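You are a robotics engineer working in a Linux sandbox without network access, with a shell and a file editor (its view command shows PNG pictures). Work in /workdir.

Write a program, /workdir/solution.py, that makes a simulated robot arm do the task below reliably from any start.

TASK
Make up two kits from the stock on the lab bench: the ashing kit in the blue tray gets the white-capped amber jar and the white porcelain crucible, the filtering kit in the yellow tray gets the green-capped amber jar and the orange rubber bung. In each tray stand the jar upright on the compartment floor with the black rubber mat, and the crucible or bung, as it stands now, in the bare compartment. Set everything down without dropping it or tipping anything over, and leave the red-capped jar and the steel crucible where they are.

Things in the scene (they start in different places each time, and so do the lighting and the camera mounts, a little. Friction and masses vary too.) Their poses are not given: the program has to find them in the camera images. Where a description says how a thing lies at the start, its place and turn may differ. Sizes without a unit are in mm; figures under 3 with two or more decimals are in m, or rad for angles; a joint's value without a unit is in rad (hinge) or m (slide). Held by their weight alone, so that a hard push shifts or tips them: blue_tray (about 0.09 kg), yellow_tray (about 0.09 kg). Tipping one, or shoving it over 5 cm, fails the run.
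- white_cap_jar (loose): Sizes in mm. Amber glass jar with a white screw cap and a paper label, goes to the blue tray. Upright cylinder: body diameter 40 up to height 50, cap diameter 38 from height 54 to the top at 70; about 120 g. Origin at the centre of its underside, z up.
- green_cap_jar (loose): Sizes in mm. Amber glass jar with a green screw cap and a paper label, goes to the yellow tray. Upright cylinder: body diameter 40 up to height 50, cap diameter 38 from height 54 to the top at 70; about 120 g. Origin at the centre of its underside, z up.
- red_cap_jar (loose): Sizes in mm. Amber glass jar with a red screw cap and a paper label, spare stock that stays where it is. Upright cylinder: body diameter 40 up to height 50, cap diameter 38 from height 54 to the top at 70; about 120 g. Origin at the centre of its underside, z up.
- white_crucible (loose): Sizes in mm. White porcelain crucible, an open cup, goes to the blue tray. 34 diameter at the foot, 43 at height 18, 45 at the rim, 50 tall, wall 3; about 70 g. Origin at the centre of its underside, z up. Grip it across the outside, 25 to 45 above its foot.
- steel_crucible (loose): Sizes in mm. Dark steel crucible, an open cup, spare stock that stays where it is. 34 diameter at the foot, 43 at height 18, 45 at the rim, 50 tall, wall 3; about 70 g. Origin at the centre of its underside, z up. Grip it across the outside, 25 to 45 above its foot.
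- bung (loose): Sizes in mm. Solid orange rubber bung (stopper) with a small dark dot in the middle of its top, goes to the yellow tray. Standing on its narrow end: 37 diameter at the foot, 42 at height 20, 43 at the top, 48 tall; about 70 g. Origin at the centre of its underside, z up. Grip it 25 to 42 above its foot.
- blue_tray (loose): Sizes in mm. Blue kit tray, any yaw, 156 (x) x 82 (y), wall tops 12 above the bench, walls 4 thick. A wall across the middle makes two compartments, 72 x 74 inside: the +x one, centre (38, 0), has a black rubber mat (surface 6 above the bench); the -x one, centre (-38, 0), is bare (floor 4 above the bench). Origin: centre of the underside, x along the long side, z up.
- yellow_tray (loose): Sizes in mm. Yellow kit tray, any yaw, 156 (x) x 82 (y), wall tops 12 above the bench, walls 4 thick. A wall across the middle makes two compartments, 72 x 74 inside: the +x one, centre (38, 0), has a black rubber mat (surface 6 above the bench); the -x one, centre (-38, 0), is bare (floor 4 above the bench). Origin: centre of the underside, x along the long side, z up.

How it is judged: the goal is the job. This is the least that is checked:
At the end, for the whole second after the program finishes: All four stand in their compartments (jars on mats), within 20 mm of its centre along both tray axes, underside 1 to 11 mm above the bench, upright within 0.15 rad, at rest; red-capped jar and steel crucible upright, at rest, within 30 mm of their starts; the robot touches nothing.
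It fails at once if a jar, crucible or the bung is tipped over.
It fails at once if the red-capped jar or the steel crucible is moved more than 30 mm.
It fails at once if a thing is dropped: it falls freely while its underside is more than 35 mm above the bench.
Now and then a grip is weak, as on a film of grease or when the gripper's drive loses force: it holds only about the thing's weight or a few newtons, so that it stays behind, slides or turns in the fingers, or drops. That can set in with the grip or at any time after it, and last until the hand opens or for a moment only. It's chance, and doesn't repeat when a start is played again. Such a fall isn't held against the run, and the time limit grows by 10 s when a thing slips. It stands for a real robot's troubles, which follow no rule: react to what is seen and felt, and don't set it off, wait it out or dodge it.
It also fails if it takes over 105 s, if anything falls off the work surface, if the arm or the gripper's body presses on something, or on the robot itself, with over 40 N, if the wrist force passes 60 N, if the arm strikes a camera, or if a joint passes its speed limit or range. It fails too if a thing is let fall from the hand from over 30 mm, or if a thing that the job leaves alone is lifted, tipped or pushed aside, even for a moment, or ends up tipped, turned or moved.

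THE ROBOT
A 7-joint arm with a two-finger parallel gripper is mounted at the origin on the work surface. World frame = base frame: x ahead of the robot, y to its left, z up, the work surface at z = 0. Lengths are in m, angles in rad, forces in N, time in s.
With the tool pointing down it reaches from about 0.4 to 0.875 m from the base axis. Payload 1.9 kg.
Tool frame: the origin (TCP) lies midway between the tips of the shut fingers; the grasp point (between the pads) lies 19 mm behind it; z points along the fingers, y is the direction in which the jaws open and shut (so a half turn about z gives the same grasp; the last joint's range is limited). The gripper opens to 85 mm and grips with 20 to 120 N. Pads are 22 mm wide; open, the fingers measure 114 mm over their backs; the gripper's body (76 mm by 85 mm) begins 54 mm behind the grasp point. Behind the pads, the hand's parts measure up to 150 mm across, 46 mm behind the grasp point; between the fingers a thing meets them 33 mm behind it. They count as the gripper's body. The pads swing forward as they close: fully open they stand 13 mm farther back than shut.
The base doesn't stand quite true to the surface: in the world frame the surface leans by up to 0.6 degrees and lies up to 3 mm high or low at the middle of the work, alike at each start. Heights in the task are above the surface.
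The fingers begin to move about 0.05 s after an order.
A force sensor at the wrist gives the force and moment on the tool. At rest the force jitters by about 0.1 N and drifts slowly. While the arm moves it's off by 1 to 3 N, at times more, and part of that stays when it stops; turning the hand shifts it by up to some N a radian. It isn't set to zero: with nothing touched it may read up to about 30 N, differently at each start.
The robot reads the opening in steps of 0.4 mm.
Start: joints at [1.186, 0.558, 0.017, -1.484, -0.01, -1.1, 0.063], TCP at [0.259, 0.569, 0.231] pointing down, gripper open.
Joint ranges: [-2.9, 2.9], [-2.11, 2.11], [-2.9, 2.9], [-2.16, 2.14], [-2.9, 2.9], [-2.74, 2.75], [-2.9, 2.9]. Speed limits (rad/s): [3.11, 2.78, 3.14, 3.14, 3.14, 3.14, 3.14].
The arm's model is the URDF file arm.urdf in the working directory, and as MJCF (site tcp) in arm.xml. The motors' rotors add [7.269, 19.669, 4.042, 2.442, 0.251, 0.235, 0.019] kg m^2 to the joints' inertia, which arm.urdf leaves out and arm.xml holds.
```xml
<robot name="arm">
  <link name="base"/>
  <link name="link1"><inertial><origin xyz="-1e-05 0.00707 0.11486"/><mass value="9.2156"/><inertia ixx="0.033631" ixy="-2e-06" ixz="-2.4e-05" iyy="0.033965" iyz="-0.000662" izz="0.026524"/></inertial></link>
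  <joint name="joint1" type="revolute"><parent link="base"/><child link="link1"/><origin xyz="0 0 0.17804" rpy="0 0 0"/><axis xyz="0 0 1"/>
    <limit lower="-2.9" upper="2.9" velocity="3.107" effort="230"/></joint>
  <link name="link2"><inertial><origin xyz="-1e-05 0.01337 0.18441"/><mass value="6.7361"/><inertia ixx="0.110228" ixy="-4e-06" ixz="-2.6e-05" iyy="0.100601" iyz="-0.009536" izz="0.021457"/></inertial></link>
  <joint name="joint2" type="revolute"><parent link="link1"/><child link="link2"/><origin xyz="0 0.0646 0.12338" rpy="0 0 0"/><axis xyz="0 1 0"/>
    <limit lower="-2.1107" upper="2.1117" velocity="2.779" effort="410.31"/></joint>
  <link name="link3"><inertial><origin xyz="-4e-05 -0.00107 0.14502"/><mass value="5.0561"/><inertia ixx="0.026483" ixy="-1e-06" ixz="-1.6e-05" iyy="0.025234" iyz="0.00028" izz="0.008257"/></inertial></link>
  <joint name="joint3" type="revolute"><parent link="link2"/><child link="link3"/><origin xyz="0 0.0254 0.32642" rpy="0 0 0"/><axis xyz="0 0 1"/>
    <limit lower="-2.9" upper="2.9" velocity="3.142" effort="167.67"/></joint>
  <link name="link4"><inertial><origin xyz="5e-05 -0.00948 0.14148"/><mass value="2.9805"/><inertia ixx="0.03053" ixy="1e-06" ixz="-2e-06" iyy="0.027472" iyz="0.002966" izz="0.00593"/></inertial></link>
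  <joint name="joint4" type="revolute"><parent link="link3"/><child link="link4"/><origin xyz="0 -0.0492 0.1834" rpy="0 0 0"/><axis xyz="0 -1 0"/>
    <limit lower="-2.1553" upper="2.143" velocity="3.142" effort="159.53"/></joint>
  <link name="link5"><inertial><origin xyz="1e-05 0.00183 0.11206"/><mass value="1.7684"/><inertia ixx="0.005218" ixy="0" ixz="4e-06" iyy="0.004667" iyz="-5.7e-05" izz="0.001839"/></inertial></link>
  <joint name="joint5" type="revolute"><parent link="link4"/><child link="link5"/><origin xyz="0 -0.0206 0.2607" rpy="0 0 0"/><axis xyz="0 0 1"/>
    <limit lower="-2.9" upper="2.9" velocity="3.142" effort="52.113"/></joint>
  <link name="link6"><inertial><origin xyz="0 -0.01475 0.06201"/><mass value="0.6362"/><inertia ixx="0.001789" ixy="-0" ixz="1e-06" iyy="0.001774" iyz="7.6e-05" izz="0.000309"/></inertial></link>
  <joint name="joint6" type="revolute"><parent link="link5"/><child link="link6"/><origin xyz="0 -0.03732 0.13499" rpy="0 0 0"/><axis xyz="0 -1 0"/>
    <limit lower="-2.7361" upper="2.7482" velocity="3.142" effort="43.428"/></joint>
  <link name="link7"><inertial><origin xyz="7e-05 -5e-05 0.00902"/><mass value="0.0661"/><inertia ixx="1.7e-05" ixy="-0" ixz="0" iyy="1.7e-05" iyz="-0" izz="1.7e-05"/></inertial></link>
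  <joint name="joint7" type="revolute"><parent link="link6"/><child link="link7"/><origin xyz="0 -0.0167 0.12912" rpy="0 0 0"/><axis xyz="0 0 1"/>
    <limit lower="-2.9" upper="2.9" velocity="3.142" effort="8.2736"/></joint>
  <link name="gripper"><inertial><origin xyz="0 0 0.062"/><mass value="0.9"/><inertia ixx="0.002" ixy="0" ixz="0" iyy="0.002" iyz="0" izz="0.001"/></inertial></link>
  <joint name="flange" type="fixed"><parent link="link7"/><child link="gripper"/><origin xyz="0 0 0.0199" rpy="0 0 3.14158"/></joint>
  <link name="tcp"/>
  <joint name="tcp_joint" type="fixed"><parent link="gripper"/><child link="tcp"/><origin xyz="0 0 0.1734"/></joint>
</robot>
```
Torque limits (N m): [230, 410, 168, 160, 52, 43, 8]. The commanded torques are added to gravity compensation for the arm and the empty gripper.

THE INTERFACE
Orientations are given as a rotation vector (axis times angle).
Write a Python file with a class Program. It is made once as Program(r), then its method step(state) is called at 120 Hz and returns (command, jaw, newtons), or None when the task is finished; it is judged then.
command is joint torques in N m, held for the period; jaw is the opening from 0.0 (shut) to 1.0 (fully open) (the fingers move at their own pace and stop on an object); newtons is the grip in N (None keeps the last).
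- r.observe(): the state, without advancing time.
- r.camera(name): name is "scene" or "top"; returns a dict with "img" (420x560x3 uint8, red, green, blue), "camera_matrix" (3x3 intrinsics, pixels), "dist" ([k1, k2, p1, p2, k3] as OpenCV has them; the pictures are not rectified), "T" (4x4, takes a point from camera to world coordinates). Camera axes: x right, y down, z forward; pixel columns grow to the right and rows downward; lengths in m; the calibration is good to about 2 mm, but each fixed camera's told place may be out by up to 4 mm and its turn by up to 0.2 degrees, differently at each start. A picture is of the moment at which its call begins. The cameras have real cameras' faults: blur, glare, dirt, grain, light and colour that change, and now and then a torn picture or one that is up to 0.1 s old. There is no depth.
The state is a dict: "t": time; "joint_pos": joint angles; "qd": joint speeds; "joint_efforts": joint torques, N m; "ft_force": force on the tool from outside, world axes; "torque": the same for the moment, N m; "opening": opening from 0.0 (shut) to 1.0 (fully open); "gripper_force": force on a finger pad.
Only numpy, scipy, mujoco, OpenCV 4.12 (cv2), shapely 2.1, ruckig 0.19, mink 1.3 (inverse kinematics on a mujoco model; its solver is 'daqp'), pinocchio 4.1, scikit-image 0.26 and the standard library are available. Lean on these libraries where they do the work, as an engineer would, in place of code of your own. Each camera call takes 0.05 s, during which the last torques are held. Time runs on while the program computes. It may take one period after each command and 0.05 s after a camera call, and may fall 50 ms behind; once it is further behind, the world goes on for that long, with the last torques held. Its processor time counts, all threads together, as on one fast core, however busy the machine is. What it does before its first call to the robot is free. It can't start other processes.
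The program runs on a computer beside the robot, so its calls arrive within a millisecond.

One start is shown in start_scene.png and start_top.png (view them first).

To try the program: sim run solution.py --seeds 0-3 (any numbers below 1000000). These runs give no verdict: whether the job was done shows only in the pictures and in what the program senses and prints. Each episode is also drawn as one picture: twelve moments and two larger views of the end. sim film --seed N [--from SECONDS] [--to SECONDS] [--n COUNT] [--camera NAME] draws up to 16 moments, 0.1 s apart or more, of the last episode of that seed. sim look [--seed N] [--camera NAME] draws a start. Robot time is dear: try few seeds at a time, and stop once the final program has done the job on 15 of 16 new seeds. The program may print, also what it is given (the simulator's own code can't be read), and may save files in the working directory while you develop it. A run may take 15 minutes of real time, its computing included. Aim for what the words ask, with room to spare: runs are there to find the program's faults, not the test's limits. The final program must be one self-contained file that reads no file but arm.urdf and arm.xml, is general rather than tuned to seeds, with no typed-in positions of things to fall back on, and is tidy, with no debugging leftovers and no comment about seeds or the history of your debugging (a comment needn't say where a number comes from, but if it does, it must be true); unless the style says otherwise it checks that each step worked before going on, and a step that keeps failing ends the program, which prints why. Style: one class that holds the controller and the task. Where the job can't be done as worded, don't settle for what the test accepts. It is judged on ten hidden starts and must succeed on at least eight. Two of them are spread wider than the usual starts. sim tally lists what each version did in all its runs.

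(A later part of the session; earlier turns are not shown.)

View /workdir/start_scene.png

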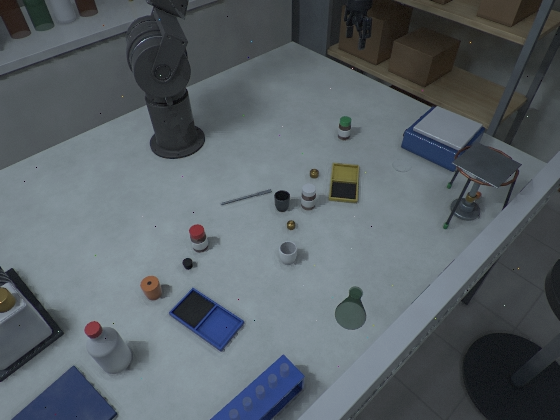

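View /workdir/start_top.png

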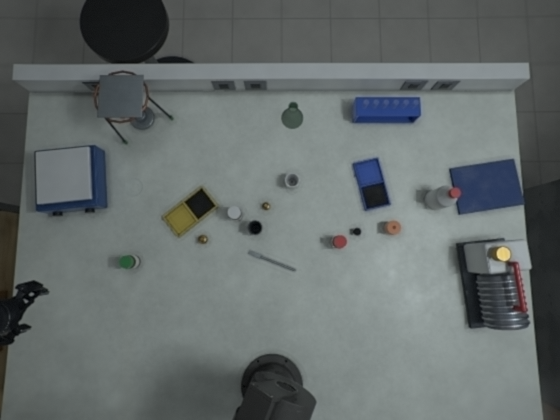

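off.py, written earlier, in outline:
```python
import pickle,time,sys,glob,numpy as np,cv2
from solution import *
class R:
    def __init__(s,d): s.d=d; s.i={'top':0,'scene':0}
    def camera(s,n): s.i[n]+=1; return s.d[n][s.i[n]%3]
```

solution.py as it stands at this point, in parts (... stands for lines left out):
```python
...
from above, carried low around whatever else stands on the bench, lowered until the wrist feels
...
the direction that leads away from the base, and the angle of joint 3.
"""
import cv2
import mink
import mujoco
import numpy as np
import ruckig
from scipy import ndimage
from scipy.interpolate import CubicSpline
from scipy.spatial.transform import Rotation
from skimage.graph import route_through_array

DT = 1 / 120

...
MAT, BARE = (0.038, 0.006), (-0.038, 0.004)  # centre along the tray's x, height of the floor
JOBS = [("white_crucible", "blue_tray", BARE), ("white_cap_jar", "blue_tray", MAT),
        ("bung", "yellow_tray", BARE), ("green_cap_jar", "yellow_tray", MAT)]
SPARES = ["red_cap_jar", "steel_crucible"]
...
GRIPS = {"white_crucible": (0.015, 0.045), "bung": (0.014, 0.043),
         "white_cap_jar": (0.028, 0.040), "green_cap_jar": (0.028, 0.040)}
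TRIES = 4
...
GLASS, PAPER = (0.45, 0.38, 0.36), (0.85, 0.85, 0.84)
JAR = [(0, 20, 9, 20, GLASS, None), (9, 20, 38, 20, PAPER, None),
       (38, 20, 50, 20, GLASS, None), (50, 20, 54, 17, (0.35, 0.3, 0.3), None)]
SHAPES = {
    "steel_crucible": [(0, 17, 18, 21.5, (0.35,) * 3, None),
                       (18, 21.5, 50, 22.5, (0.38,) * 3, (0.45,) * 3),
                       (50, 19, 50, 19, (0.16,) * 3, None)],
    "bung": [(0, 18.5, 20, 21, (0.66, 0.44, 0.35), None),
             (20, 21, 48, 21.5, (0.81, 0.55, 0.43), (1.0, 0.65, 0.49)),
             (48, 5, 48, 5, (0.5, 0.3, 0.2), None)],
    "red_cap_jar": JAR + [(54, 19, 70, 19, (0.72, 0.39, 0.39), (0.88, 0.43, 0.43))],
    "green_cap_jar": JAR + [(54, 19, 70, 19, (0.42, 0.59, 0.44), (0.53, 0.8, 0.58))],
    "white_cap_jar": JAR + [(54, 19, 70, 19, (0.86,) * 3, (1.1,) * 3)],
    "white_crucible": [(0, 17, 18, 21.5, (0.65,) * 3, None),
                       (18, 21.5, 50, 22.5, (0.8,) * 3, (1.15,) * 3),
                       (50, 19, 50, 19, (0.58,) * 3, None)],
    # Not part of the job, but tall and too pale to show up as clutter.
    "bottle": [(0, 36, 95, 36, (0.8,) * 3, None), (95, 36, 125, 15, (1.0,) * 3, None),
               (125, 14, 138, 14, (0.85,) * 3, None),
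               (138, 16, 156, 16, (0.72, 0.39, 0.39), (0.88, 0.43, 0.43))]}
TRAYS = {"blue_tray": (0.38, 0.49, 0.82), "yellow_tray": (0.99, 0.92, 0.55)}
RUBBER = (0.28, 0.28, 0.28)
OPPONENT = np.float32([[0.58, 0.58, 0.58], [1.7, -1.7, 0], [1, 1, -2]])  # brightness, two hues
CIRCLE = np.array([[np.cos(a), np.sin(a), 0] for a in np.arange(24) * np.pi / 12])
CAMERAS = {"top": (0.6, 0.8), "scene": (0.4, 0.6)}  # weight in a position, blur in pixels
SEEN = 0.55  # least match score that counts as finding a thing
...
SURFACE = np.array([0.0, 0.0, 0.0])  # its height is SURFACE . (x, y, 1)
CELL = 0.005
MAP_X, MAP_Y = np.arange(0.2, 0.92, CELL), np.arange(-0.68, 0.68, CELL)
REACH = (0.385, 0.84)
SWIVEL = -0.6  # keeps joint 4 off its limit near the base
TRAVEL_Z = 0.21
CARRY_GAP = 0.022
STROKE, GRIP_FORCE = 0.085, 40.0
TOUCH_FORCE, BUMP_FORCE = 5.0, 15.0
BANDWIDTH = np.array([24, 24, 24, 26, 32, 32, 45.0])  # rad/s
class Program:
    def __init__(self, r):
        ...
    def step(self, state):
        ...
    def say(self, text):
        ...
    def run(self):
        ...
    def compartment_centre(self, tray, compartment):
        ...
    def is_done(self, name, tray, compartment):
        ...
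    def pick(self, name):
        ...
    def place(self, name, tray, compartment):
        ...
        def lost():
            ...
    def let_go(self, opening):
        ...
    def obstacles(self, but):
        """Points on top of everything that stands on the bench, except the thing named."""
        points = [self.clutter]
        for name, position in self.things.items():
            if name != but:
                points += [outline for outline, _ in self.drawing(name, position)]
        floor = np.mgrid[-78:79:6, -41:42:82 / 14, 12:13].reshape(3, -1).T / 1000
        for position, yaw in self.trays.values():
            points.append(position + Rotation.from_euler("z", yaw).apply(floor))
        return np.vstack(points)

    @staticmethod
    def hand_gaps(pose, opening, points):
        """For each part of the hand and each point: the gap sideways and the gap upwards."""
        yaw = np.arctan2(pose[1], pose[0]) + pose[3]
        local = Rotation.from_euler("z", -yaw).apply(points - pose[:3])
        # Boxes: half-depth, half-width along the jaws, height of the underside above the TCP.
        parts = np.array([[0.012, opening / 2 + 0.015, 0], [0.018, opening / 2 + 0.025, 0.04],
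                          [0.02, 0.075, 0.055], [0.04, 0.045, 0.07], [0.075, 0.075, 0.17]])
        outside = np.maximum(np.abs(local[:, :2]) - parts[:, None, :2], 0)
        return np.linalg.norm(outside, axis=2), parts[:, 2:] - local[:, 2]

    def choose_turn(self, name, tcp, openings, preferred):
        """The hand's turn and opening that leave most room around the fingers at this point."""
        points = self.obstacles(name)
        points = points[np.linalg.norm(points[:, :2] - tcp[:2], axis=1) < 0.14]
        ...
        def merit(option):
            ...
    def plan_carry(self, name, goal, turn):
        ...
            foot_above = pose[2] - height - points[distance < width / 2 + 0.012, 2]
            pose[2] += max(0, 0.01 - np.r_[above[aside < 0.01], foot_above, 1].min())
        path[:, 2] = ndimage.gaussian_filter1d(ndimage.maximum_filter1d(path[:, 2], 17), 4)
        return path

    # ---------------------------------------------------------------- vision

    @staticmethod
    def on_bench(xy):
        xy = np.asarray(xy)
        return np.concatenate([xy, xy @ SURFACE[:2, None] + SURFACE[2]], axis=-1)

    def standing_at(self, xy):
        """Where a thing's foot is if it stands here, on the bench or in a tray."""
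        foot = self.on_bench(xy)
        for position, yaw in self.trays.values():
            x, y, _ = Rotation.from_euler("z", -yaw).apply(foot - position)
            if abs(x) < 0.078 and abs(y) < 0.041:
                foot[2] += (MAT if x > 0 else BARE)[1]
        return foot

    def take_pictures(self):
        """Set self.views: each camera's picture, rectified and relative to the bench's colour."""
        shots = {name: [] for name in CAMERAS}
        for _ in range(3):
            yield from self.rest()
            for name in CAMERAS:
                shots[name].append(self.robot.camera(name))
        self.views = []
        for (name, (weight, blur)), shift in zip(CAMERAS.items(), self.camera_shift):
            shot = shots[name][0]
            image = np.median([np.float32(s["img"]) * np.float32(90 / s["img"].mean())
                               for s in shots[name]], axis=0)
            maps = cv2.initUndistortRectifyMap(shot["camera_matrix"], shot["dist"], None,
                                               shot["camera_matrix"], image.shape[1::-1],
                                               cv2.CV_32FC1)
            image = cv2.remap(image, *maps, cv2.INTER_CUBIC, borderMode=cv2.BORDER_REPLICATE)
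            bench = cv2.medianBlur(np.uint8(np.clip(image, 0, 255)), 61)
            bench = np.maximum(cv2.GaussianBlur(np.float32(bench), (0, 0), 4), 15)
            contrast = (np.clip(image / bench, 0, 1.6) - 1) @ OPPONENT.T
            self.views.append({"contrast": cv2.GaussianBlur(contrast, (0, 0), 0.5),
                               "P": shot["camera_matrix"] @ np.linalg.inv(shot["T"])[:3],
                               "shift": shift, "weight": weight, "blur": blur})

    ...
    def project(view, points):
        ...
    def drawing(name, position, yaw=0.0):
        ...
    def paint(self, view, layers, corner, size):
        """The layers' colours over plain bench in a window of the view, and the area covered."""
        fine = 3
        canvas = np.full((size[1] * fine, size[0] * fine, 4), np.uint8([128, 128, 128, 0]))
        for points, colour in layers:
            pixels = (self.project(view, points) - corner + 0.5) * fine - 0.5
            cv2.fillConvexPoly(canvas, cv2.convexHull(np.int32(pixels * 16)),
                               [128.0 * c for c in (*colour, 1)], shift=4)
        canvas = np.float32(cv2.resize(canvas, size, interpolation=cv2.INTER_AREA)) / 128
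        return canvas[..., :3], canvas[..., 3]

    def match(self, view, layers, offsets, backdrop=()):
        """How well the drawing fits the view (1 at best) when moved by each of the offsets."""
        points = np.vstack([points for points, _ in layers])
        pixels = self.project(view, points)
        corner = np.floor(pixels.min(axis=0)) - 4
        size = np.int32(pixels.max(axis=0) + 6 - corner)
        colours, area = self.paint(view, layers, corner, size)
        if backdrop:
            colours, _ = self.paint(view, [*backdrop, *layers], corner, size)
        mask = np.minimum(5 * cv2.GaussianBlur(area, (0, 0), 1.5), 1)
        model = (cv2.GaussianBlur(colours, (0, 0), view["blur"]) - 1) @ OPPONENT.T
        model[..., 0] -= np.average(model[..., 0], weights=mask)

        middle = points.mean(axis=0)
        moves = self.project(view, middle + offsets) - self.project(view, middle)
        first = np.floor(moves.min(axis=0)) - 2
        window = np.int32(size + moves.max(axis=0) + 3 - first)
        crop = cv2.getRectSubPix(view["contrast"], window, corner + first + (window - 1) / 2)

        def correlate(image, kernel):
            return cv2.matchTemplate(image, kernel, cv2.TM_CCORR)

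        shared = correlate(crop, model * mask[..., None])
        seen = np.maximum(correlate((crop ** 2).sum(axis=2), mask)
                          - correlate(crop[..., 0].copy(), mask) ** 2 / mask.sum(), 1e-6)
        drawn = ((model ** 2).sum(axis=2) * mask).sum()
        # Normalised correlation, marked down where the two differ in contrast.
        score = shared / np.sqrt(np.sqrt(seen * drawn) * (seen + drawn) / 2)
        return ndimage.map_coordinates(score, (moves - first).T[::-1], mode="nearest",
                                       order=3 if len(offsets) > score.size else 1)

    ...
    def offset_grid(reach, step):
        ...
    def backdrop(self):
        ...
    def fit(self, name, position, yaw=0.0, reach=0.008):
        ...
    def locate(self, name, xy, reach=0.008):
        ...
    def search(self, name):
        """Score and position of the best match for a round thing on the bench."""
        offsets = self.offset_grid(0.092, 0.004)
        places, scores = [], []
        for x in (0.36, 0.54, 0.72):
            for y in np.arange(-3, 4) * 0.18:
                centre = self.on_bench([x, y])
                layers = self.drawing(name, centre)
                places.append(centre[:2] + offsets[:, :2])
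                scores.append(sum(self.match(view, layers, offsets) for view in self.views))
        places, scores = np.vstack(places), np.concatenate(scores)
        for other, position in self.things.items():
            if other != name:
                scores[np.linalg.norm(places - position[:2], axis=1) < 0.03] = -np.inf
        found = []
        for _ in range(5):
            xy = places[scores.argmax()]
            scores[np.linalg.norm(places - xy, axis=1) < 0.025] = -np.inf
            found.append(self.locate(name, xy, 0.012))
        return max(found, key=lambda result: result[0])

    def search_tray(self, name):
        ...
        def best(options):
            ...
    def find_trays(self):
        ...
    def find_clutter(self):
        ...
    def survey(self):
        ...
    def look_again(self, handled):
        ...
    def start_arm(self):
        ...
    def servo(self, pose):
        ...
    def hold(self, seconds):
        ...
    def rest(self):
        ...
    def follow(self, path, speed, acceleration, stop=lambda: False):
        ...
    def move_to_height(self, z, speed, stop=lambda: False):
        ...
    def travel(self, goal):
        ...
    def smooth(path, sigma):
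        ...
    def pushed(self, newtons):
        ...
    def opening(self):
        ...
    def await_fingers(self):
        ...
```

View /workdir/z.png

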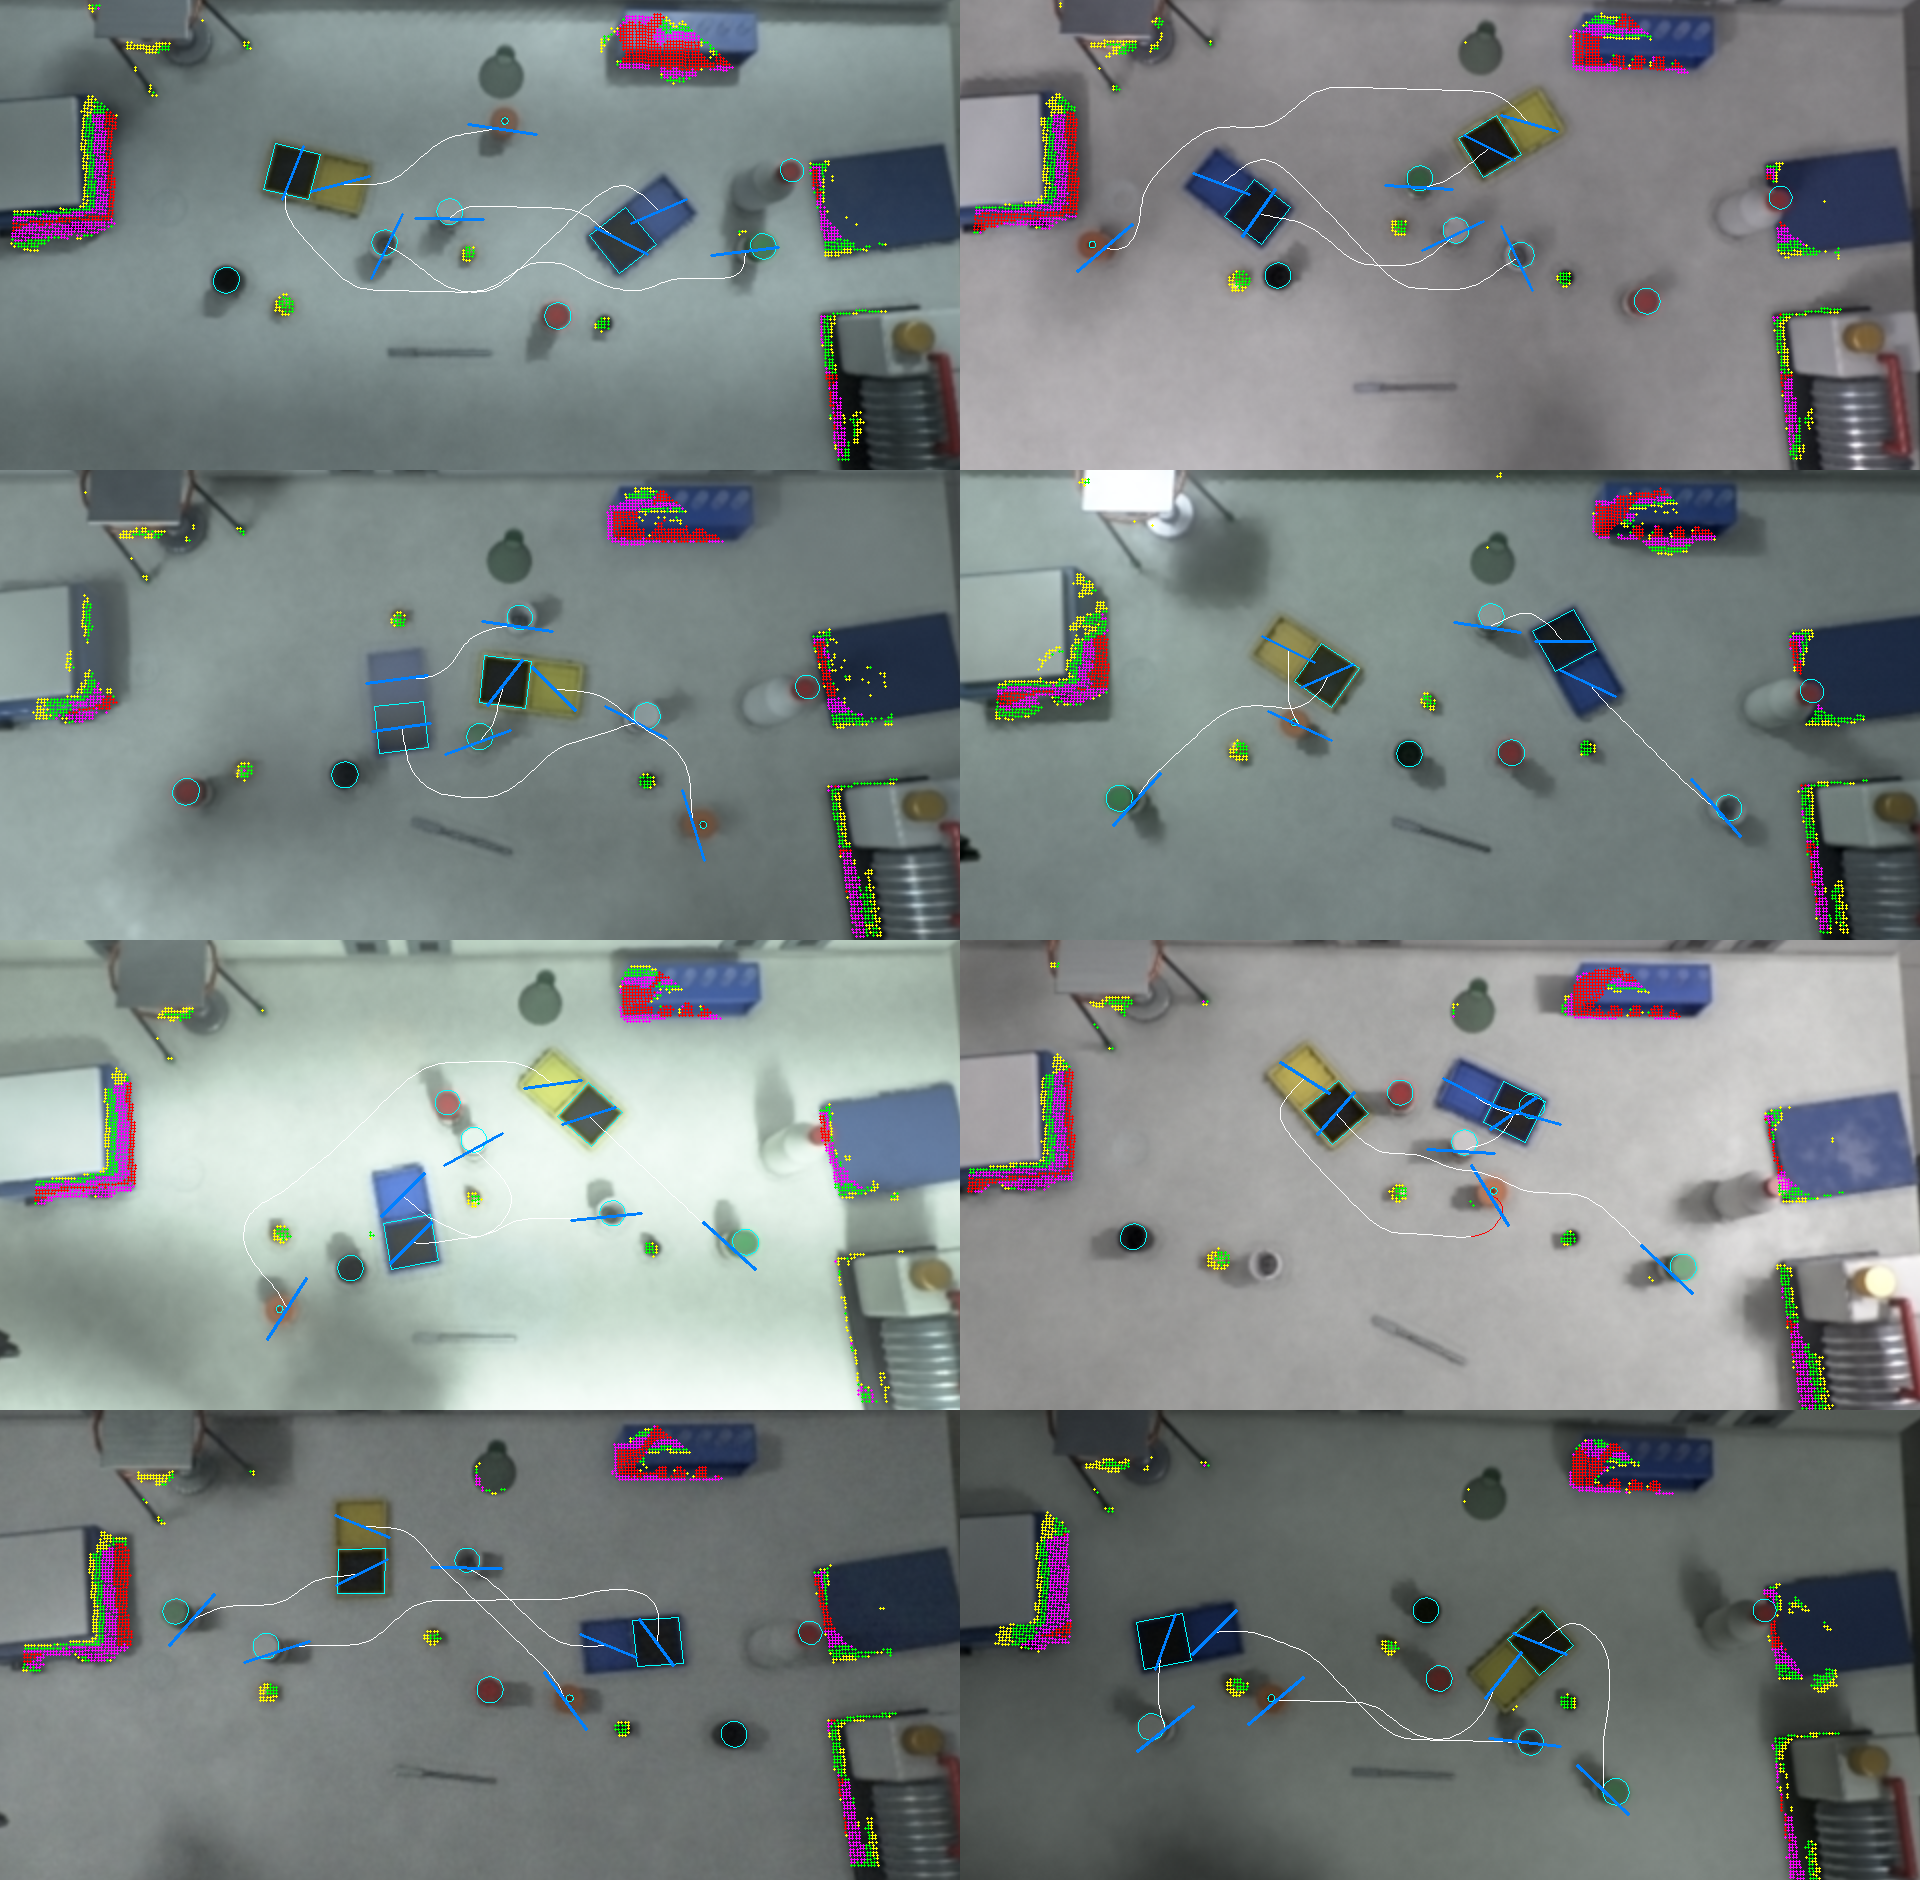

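```bash
cd /workdir; cat > prof.py <<'E'
from off import *
import cProfile,pstats
p=load(14)
pr=cProfile.Profile();pr.enable()
for _ in p.survey(): pass
pr.disable();pstats.Stats(pr).sort_stats('tottime').print_stats(10)
ims=[]
for s in (3,12,15,14):
    d=pickle.load(open(f'data/s{s}.pkl','rb'))
    ims.append(np.hstack([cv2.resize(x[...,::-1],None,fx=3,fy=3,interpolation=cv2.INTER_CUBIC) for x in(d['top'][0]['img'][90:240,270:480],d['scene'][0]['img'][250:400,60:400])]))
cv2.imwrite('z.png',np.vstack(ims))
E
OMP_NUM_THREADS=1 python prof.py | head -24
```

View /workdir/z.png

```text
         128743 function calls (128727 primitive calls) in 6.222 seconds

   Ordered by: internal time
   List reduced from 321 to 10 due to restriction <10>

   ncalls  tottime  percall  cumtime  percall filename:lineno(function)
     1596    3.111    0.002    3.111    0.002 {matchTemplate}
     6900    0.625    0.000    0.625    0.000 {method 'reduce' of 'numpy.ufunc' objects}
      532    0.324    0.001    5.297    0.010 /workdir/solution.py:336(match)
     5148    0.254    0.000    0.254    0.000 /workdir/solution.py:300(project)
      596    0.166    0.000    0.166    0.000 {built-in method scipy.ndimage._nd_image.geometric_transform}
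      604    0.151    0.000    0.672    0.001 /workdir/solution.py:325(paint)
      393    0.123    0.000    0.161    0.000 /workdir/solution.py:305(drawing)
        2    0.109    0.054    0.109    0.054 {method 'partition' of 'numpy.ndarray' objects}
     1068    0.105    0.000    0.105    0.000 {GaussianBlur}
```

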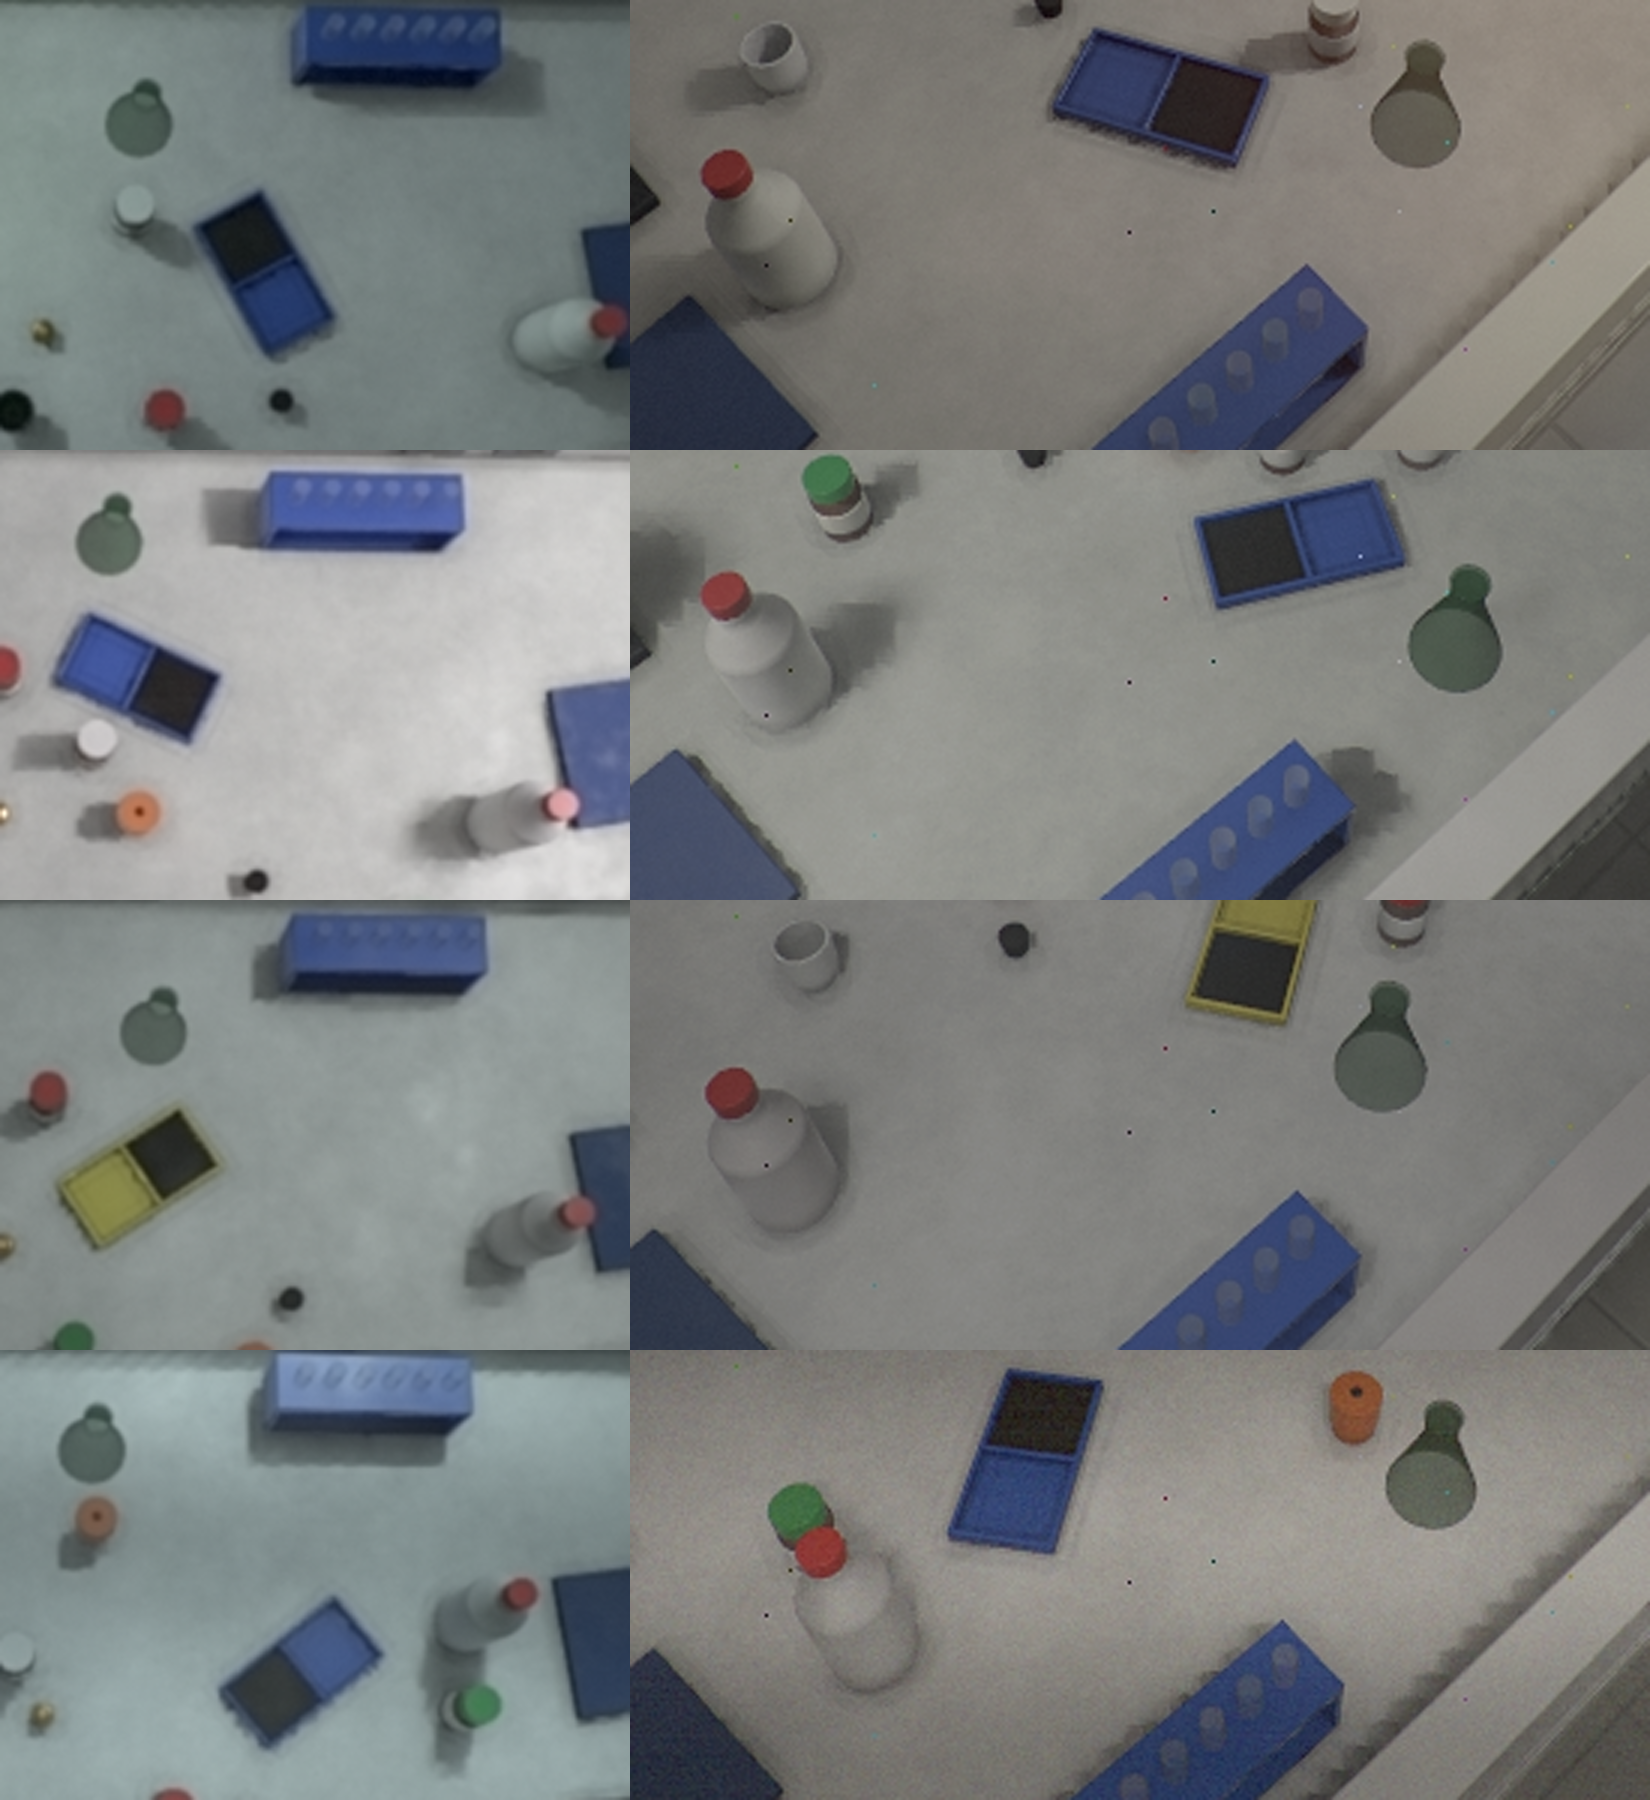

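```bash
cd /workdir; python - <<'E'
s=open('solution.py').read()
def rep(a,b):
    global s
    assert s.count(a)==1,a
    s=s.replace(a,b)
rep("from scipy import ndimage","from scipy import fft, ndimage")
a=s.index("        def correlate(image, kernel):"); b=s.index("        drawn = (")
s=s[:a]+'''        shape = [fft.next_fast_len(n, real=True) for n in crop.shape[:2]]
        crop = crop.transpose(2, 0, 1)
        images = fft.rfft2([*crop, (crop ** 2).sum(axis=0)], shape)
        kernels = fft.rfft2([*(model.transpose(2, 0, 1) * mask), mask], shape).conj()
        rows, columns = (window - size + 1)[::-1]
        shared, energy, level = fft.irfft2(
            [(images[:3] * kernels[:3]).sum(axis=0), images[3] * kernels[3],
             images[0] * kernels[3]], shape)[:, :rows, :columns]
        seen = np.maximum(energy - level ** 2 / mask.sum(), 1e-6)
'''+s[b:]
rep("canvas = np.full((size[1] * fine, size[0] * fine, 4), np.uint8([128, 128, 128, 0]))","canvas = np.full((size[1] * fine, size[0] * fine, 4), 128, np.uint8)\n        canvas[..., 3] = 0")
rep("""        model = (cv2.GaussianBlur(colours, (0, 0), view["blur"]) - 1) @ OPPONENT.T
""","""        model = self.sharpen((cv2.GaussianBlur(colours, (0, 0), view["blur"]) - 1) @ OPPONENT.T)
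""")
rep("""crop = cv2.getRectSubPix(view["contrast"],""","""crop = cv2.getRectSubPix(view["sharp"],""")
rep("""            self.views.append({"contrast": cv2.GaussianBlur(contrast, (0, 0), 0.5),
""","""            contrast = cv2.GaussianBlur(contrast, (0, 0), 0.5)
            self.views.append({"contrast": contrast, "sharp": self.sharpen(contrast),
""")
rep("""    @staticmethod
    def project(""","""    @staticmethod
    def sharpen(contrast):
        \"\"\"Play down broad changes of brightness, which are mostly shadows and glare.\"\"\"
        sharp = contrast.copy()
        sharp[..., 0] = SH[0] * (sharp[..., 0] - SH[1] * cv2.GaussianBlur(sharp[..., 0], (0, 0), SH[2]))
        return sharp

    @staticmethod
    def project(""")
rep("SEEN = ","SH = [1, 0, 2]\nSEEN = ")
rep("""        found = []
        for _ in range(5):""","""        for position, yaw in self.trays.values():
            local = Rotation.from_euler("z", -yaw).apply(self.on_bench(places) - position)
            scores[(np.abs(local[:, :2]) < [0.085, 0.048]).all(axis=1)] = -np.inf
        found = []
        for _ in range(5):""")
rep("""(0.72, 0.39, 0.39), (0.88, 0.43, 0.43))]}""","""(0.72, 0.39, 0.39), (0.88, 0.43, 0.43))],
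    "flask": [(0, 36, 70, 13, (0.55, 0.62, 0.55), None), (70, 13, 100, 13, (0.5, 0.58, 0.5), None)]}""")
open('solution.py','w').write(s)
E
cat > fit2.py <<'E'
from off import *
import solution as S
from scipy.optimize import minimize
ps=[]
for s in (1,3,6,8,12,13,14,15):
    p=load(s)
    for _ in p.survey(): pass
    p.pos={n:p.search(n)[1] for n in('flask','bottle')}; print(s,p.pos); ps.append(p)
def shape(n,x):
    if n=='flask': return [(0,x[0],x[1],x[2],(.55,.62,.55),None),(x[1],x[2],x[3],x[2],(.45,.54,.45),None)]
    return [(0,x[0],x[1],x[0],(.8,)*3,None),(x[1],x[0],x[3]-31,15,(1.,)*3,None),(x[3]-31,14,x[3]-18,14,(.85,)*3,None),(x[3]-18,x[2],x[3],x[2],(.72,.39,.39),(.88,.43,.43))]
for n,x0 in (('flask',[36,70,13,100]),('bottle',[36,95,16,156])):
    def f(x):
        S.SHAPES[n]=shape(n,x); return -np.mean([p.locate(n,p.pos[n][:2],.012)[0] for p in ps])
    r=minimize(f,x0,method='Nelder-Mead',options=dict(maxfev=120,initial_simplex=np.vstack([x0,x0+np.diag([3,10,2,10])])));print(n,f(x0),r.x,r.fun)
E
OMP_NUM_THREADS=1 python fit2.py
cat > fit3.py <<'E'
from off import *
import solution as S
S.SH[:]=map(float,sys.argv[1:])
res=[]
for s in range(16):
    p=load(s); t=time.process_time()
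    for _ in p.survey(): pass
    t=time.process_time()-t;o=[]
    for n in SHAPES:
        sc,pos=p.search(n); p.things['x']=pos; s2=p.search(n)[0]; del p.things['x']
        o.append((sc,s2,np.linalg.norm(np.diff(p.fit(n,pos)[1],axis=0))*1000))
    res.append(o)
r=np.array(res);print(sys.argv[1:],t,'\n min',r[...,0].min(0),'\n mean',r[...,0].mean(0),'\n max2',r[...,1].max(0),'\n margin',(r[...,0]-r[...,1]).min(0),'\n disc',r[...,2].mean(0))
E
for a in "1 0 2" "1.6 .6 2.5" "2 .85 2.5" "2.5 .9 1.5"; do OMP_NUM_THREADS=1 python fit3.py $a & done; wait
```

```text
1 {'flask': array([ 0.789, -0.109,  0.   ]), 'bottle': array([ 0.56 , -0.488,  0.   ])}
3 {'flask': array([ 0.764, -0.098,  0.   ]), 'bottle': array([ 0.541, -0.522,  0.   ])}
6 {'flask': array([ 0.492, -0.335,  0.   ]), 'bottle': array([ 0.568, -0.515,  0.   ])}
8 {'flask': array([ 0.79 , -0.119,  0.   ]), 'bottle': array([ 0.589, -0.493,  0.   ])}
['1.6', '.6', '2.5'] 2.9756970530000046 
 min [0.862 0.925 0.879 0.667 0.774 0.558 0.474 0.347] 
 mean [0.911 0.945 0.922 0.846 0.829 0.746 0.66  0.835] 
 max2 [0.484 0.772 0.644 0.469 0.532 0.514 0.476 0.421] 
 margin [0.421 0.164 0.248 0.25  0.265 0.123 0.101 0.012] 
 disc [2.519 2.147 1.413 2.086 1.943 2.862 6.632 4.718]
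Traceback (most recent call last):
  File "/workdir/fit2.py", line 7, in <module>
    for _ in p.survey(): pass
             ~~~~~~~~^^
  File "/workdir/solution.py", line 508, in survey
    raise RuntimeError(f"cannot find {', '.join(missing)}")
RuntimeError: cannot find white_crucible
Traceback (most recent call last):
  File "/workdir/fit3.py", line 7, in <module>
    for _ in p.survey(): pass
             ~~~~~~~~^^
  File "/workdir/solution.py", line 508, in survey
    raise RuntimeError(f"cannot find {', '.join(missing)}")
RuntimeError: cannot find white_crucible, white_cap_jar
Traceback (most recent call last):
  File "/workdir/fit3.py", line 7, in <module>
    for _ in p.survey(): pass
             ~~~~~~~~^^
  File "/workdir/solution.py", line 508, in survey
    raise RuntimeError(f"cannot find {', '.join(missing)}")
RuntimeError: cannot find white_crucible
Traceback (most recent call last):
  File "/workdir/fit3.py", line 7, in <module>
    for _ in p.survey(): pass
             ~~~~~~~~^^
  File "/workdir/solution.py", line 508, in survey
    raise RuntimeError(f"cannot find {', '.join(missing)}")
RuntimeError: cannot find white_crucible
```

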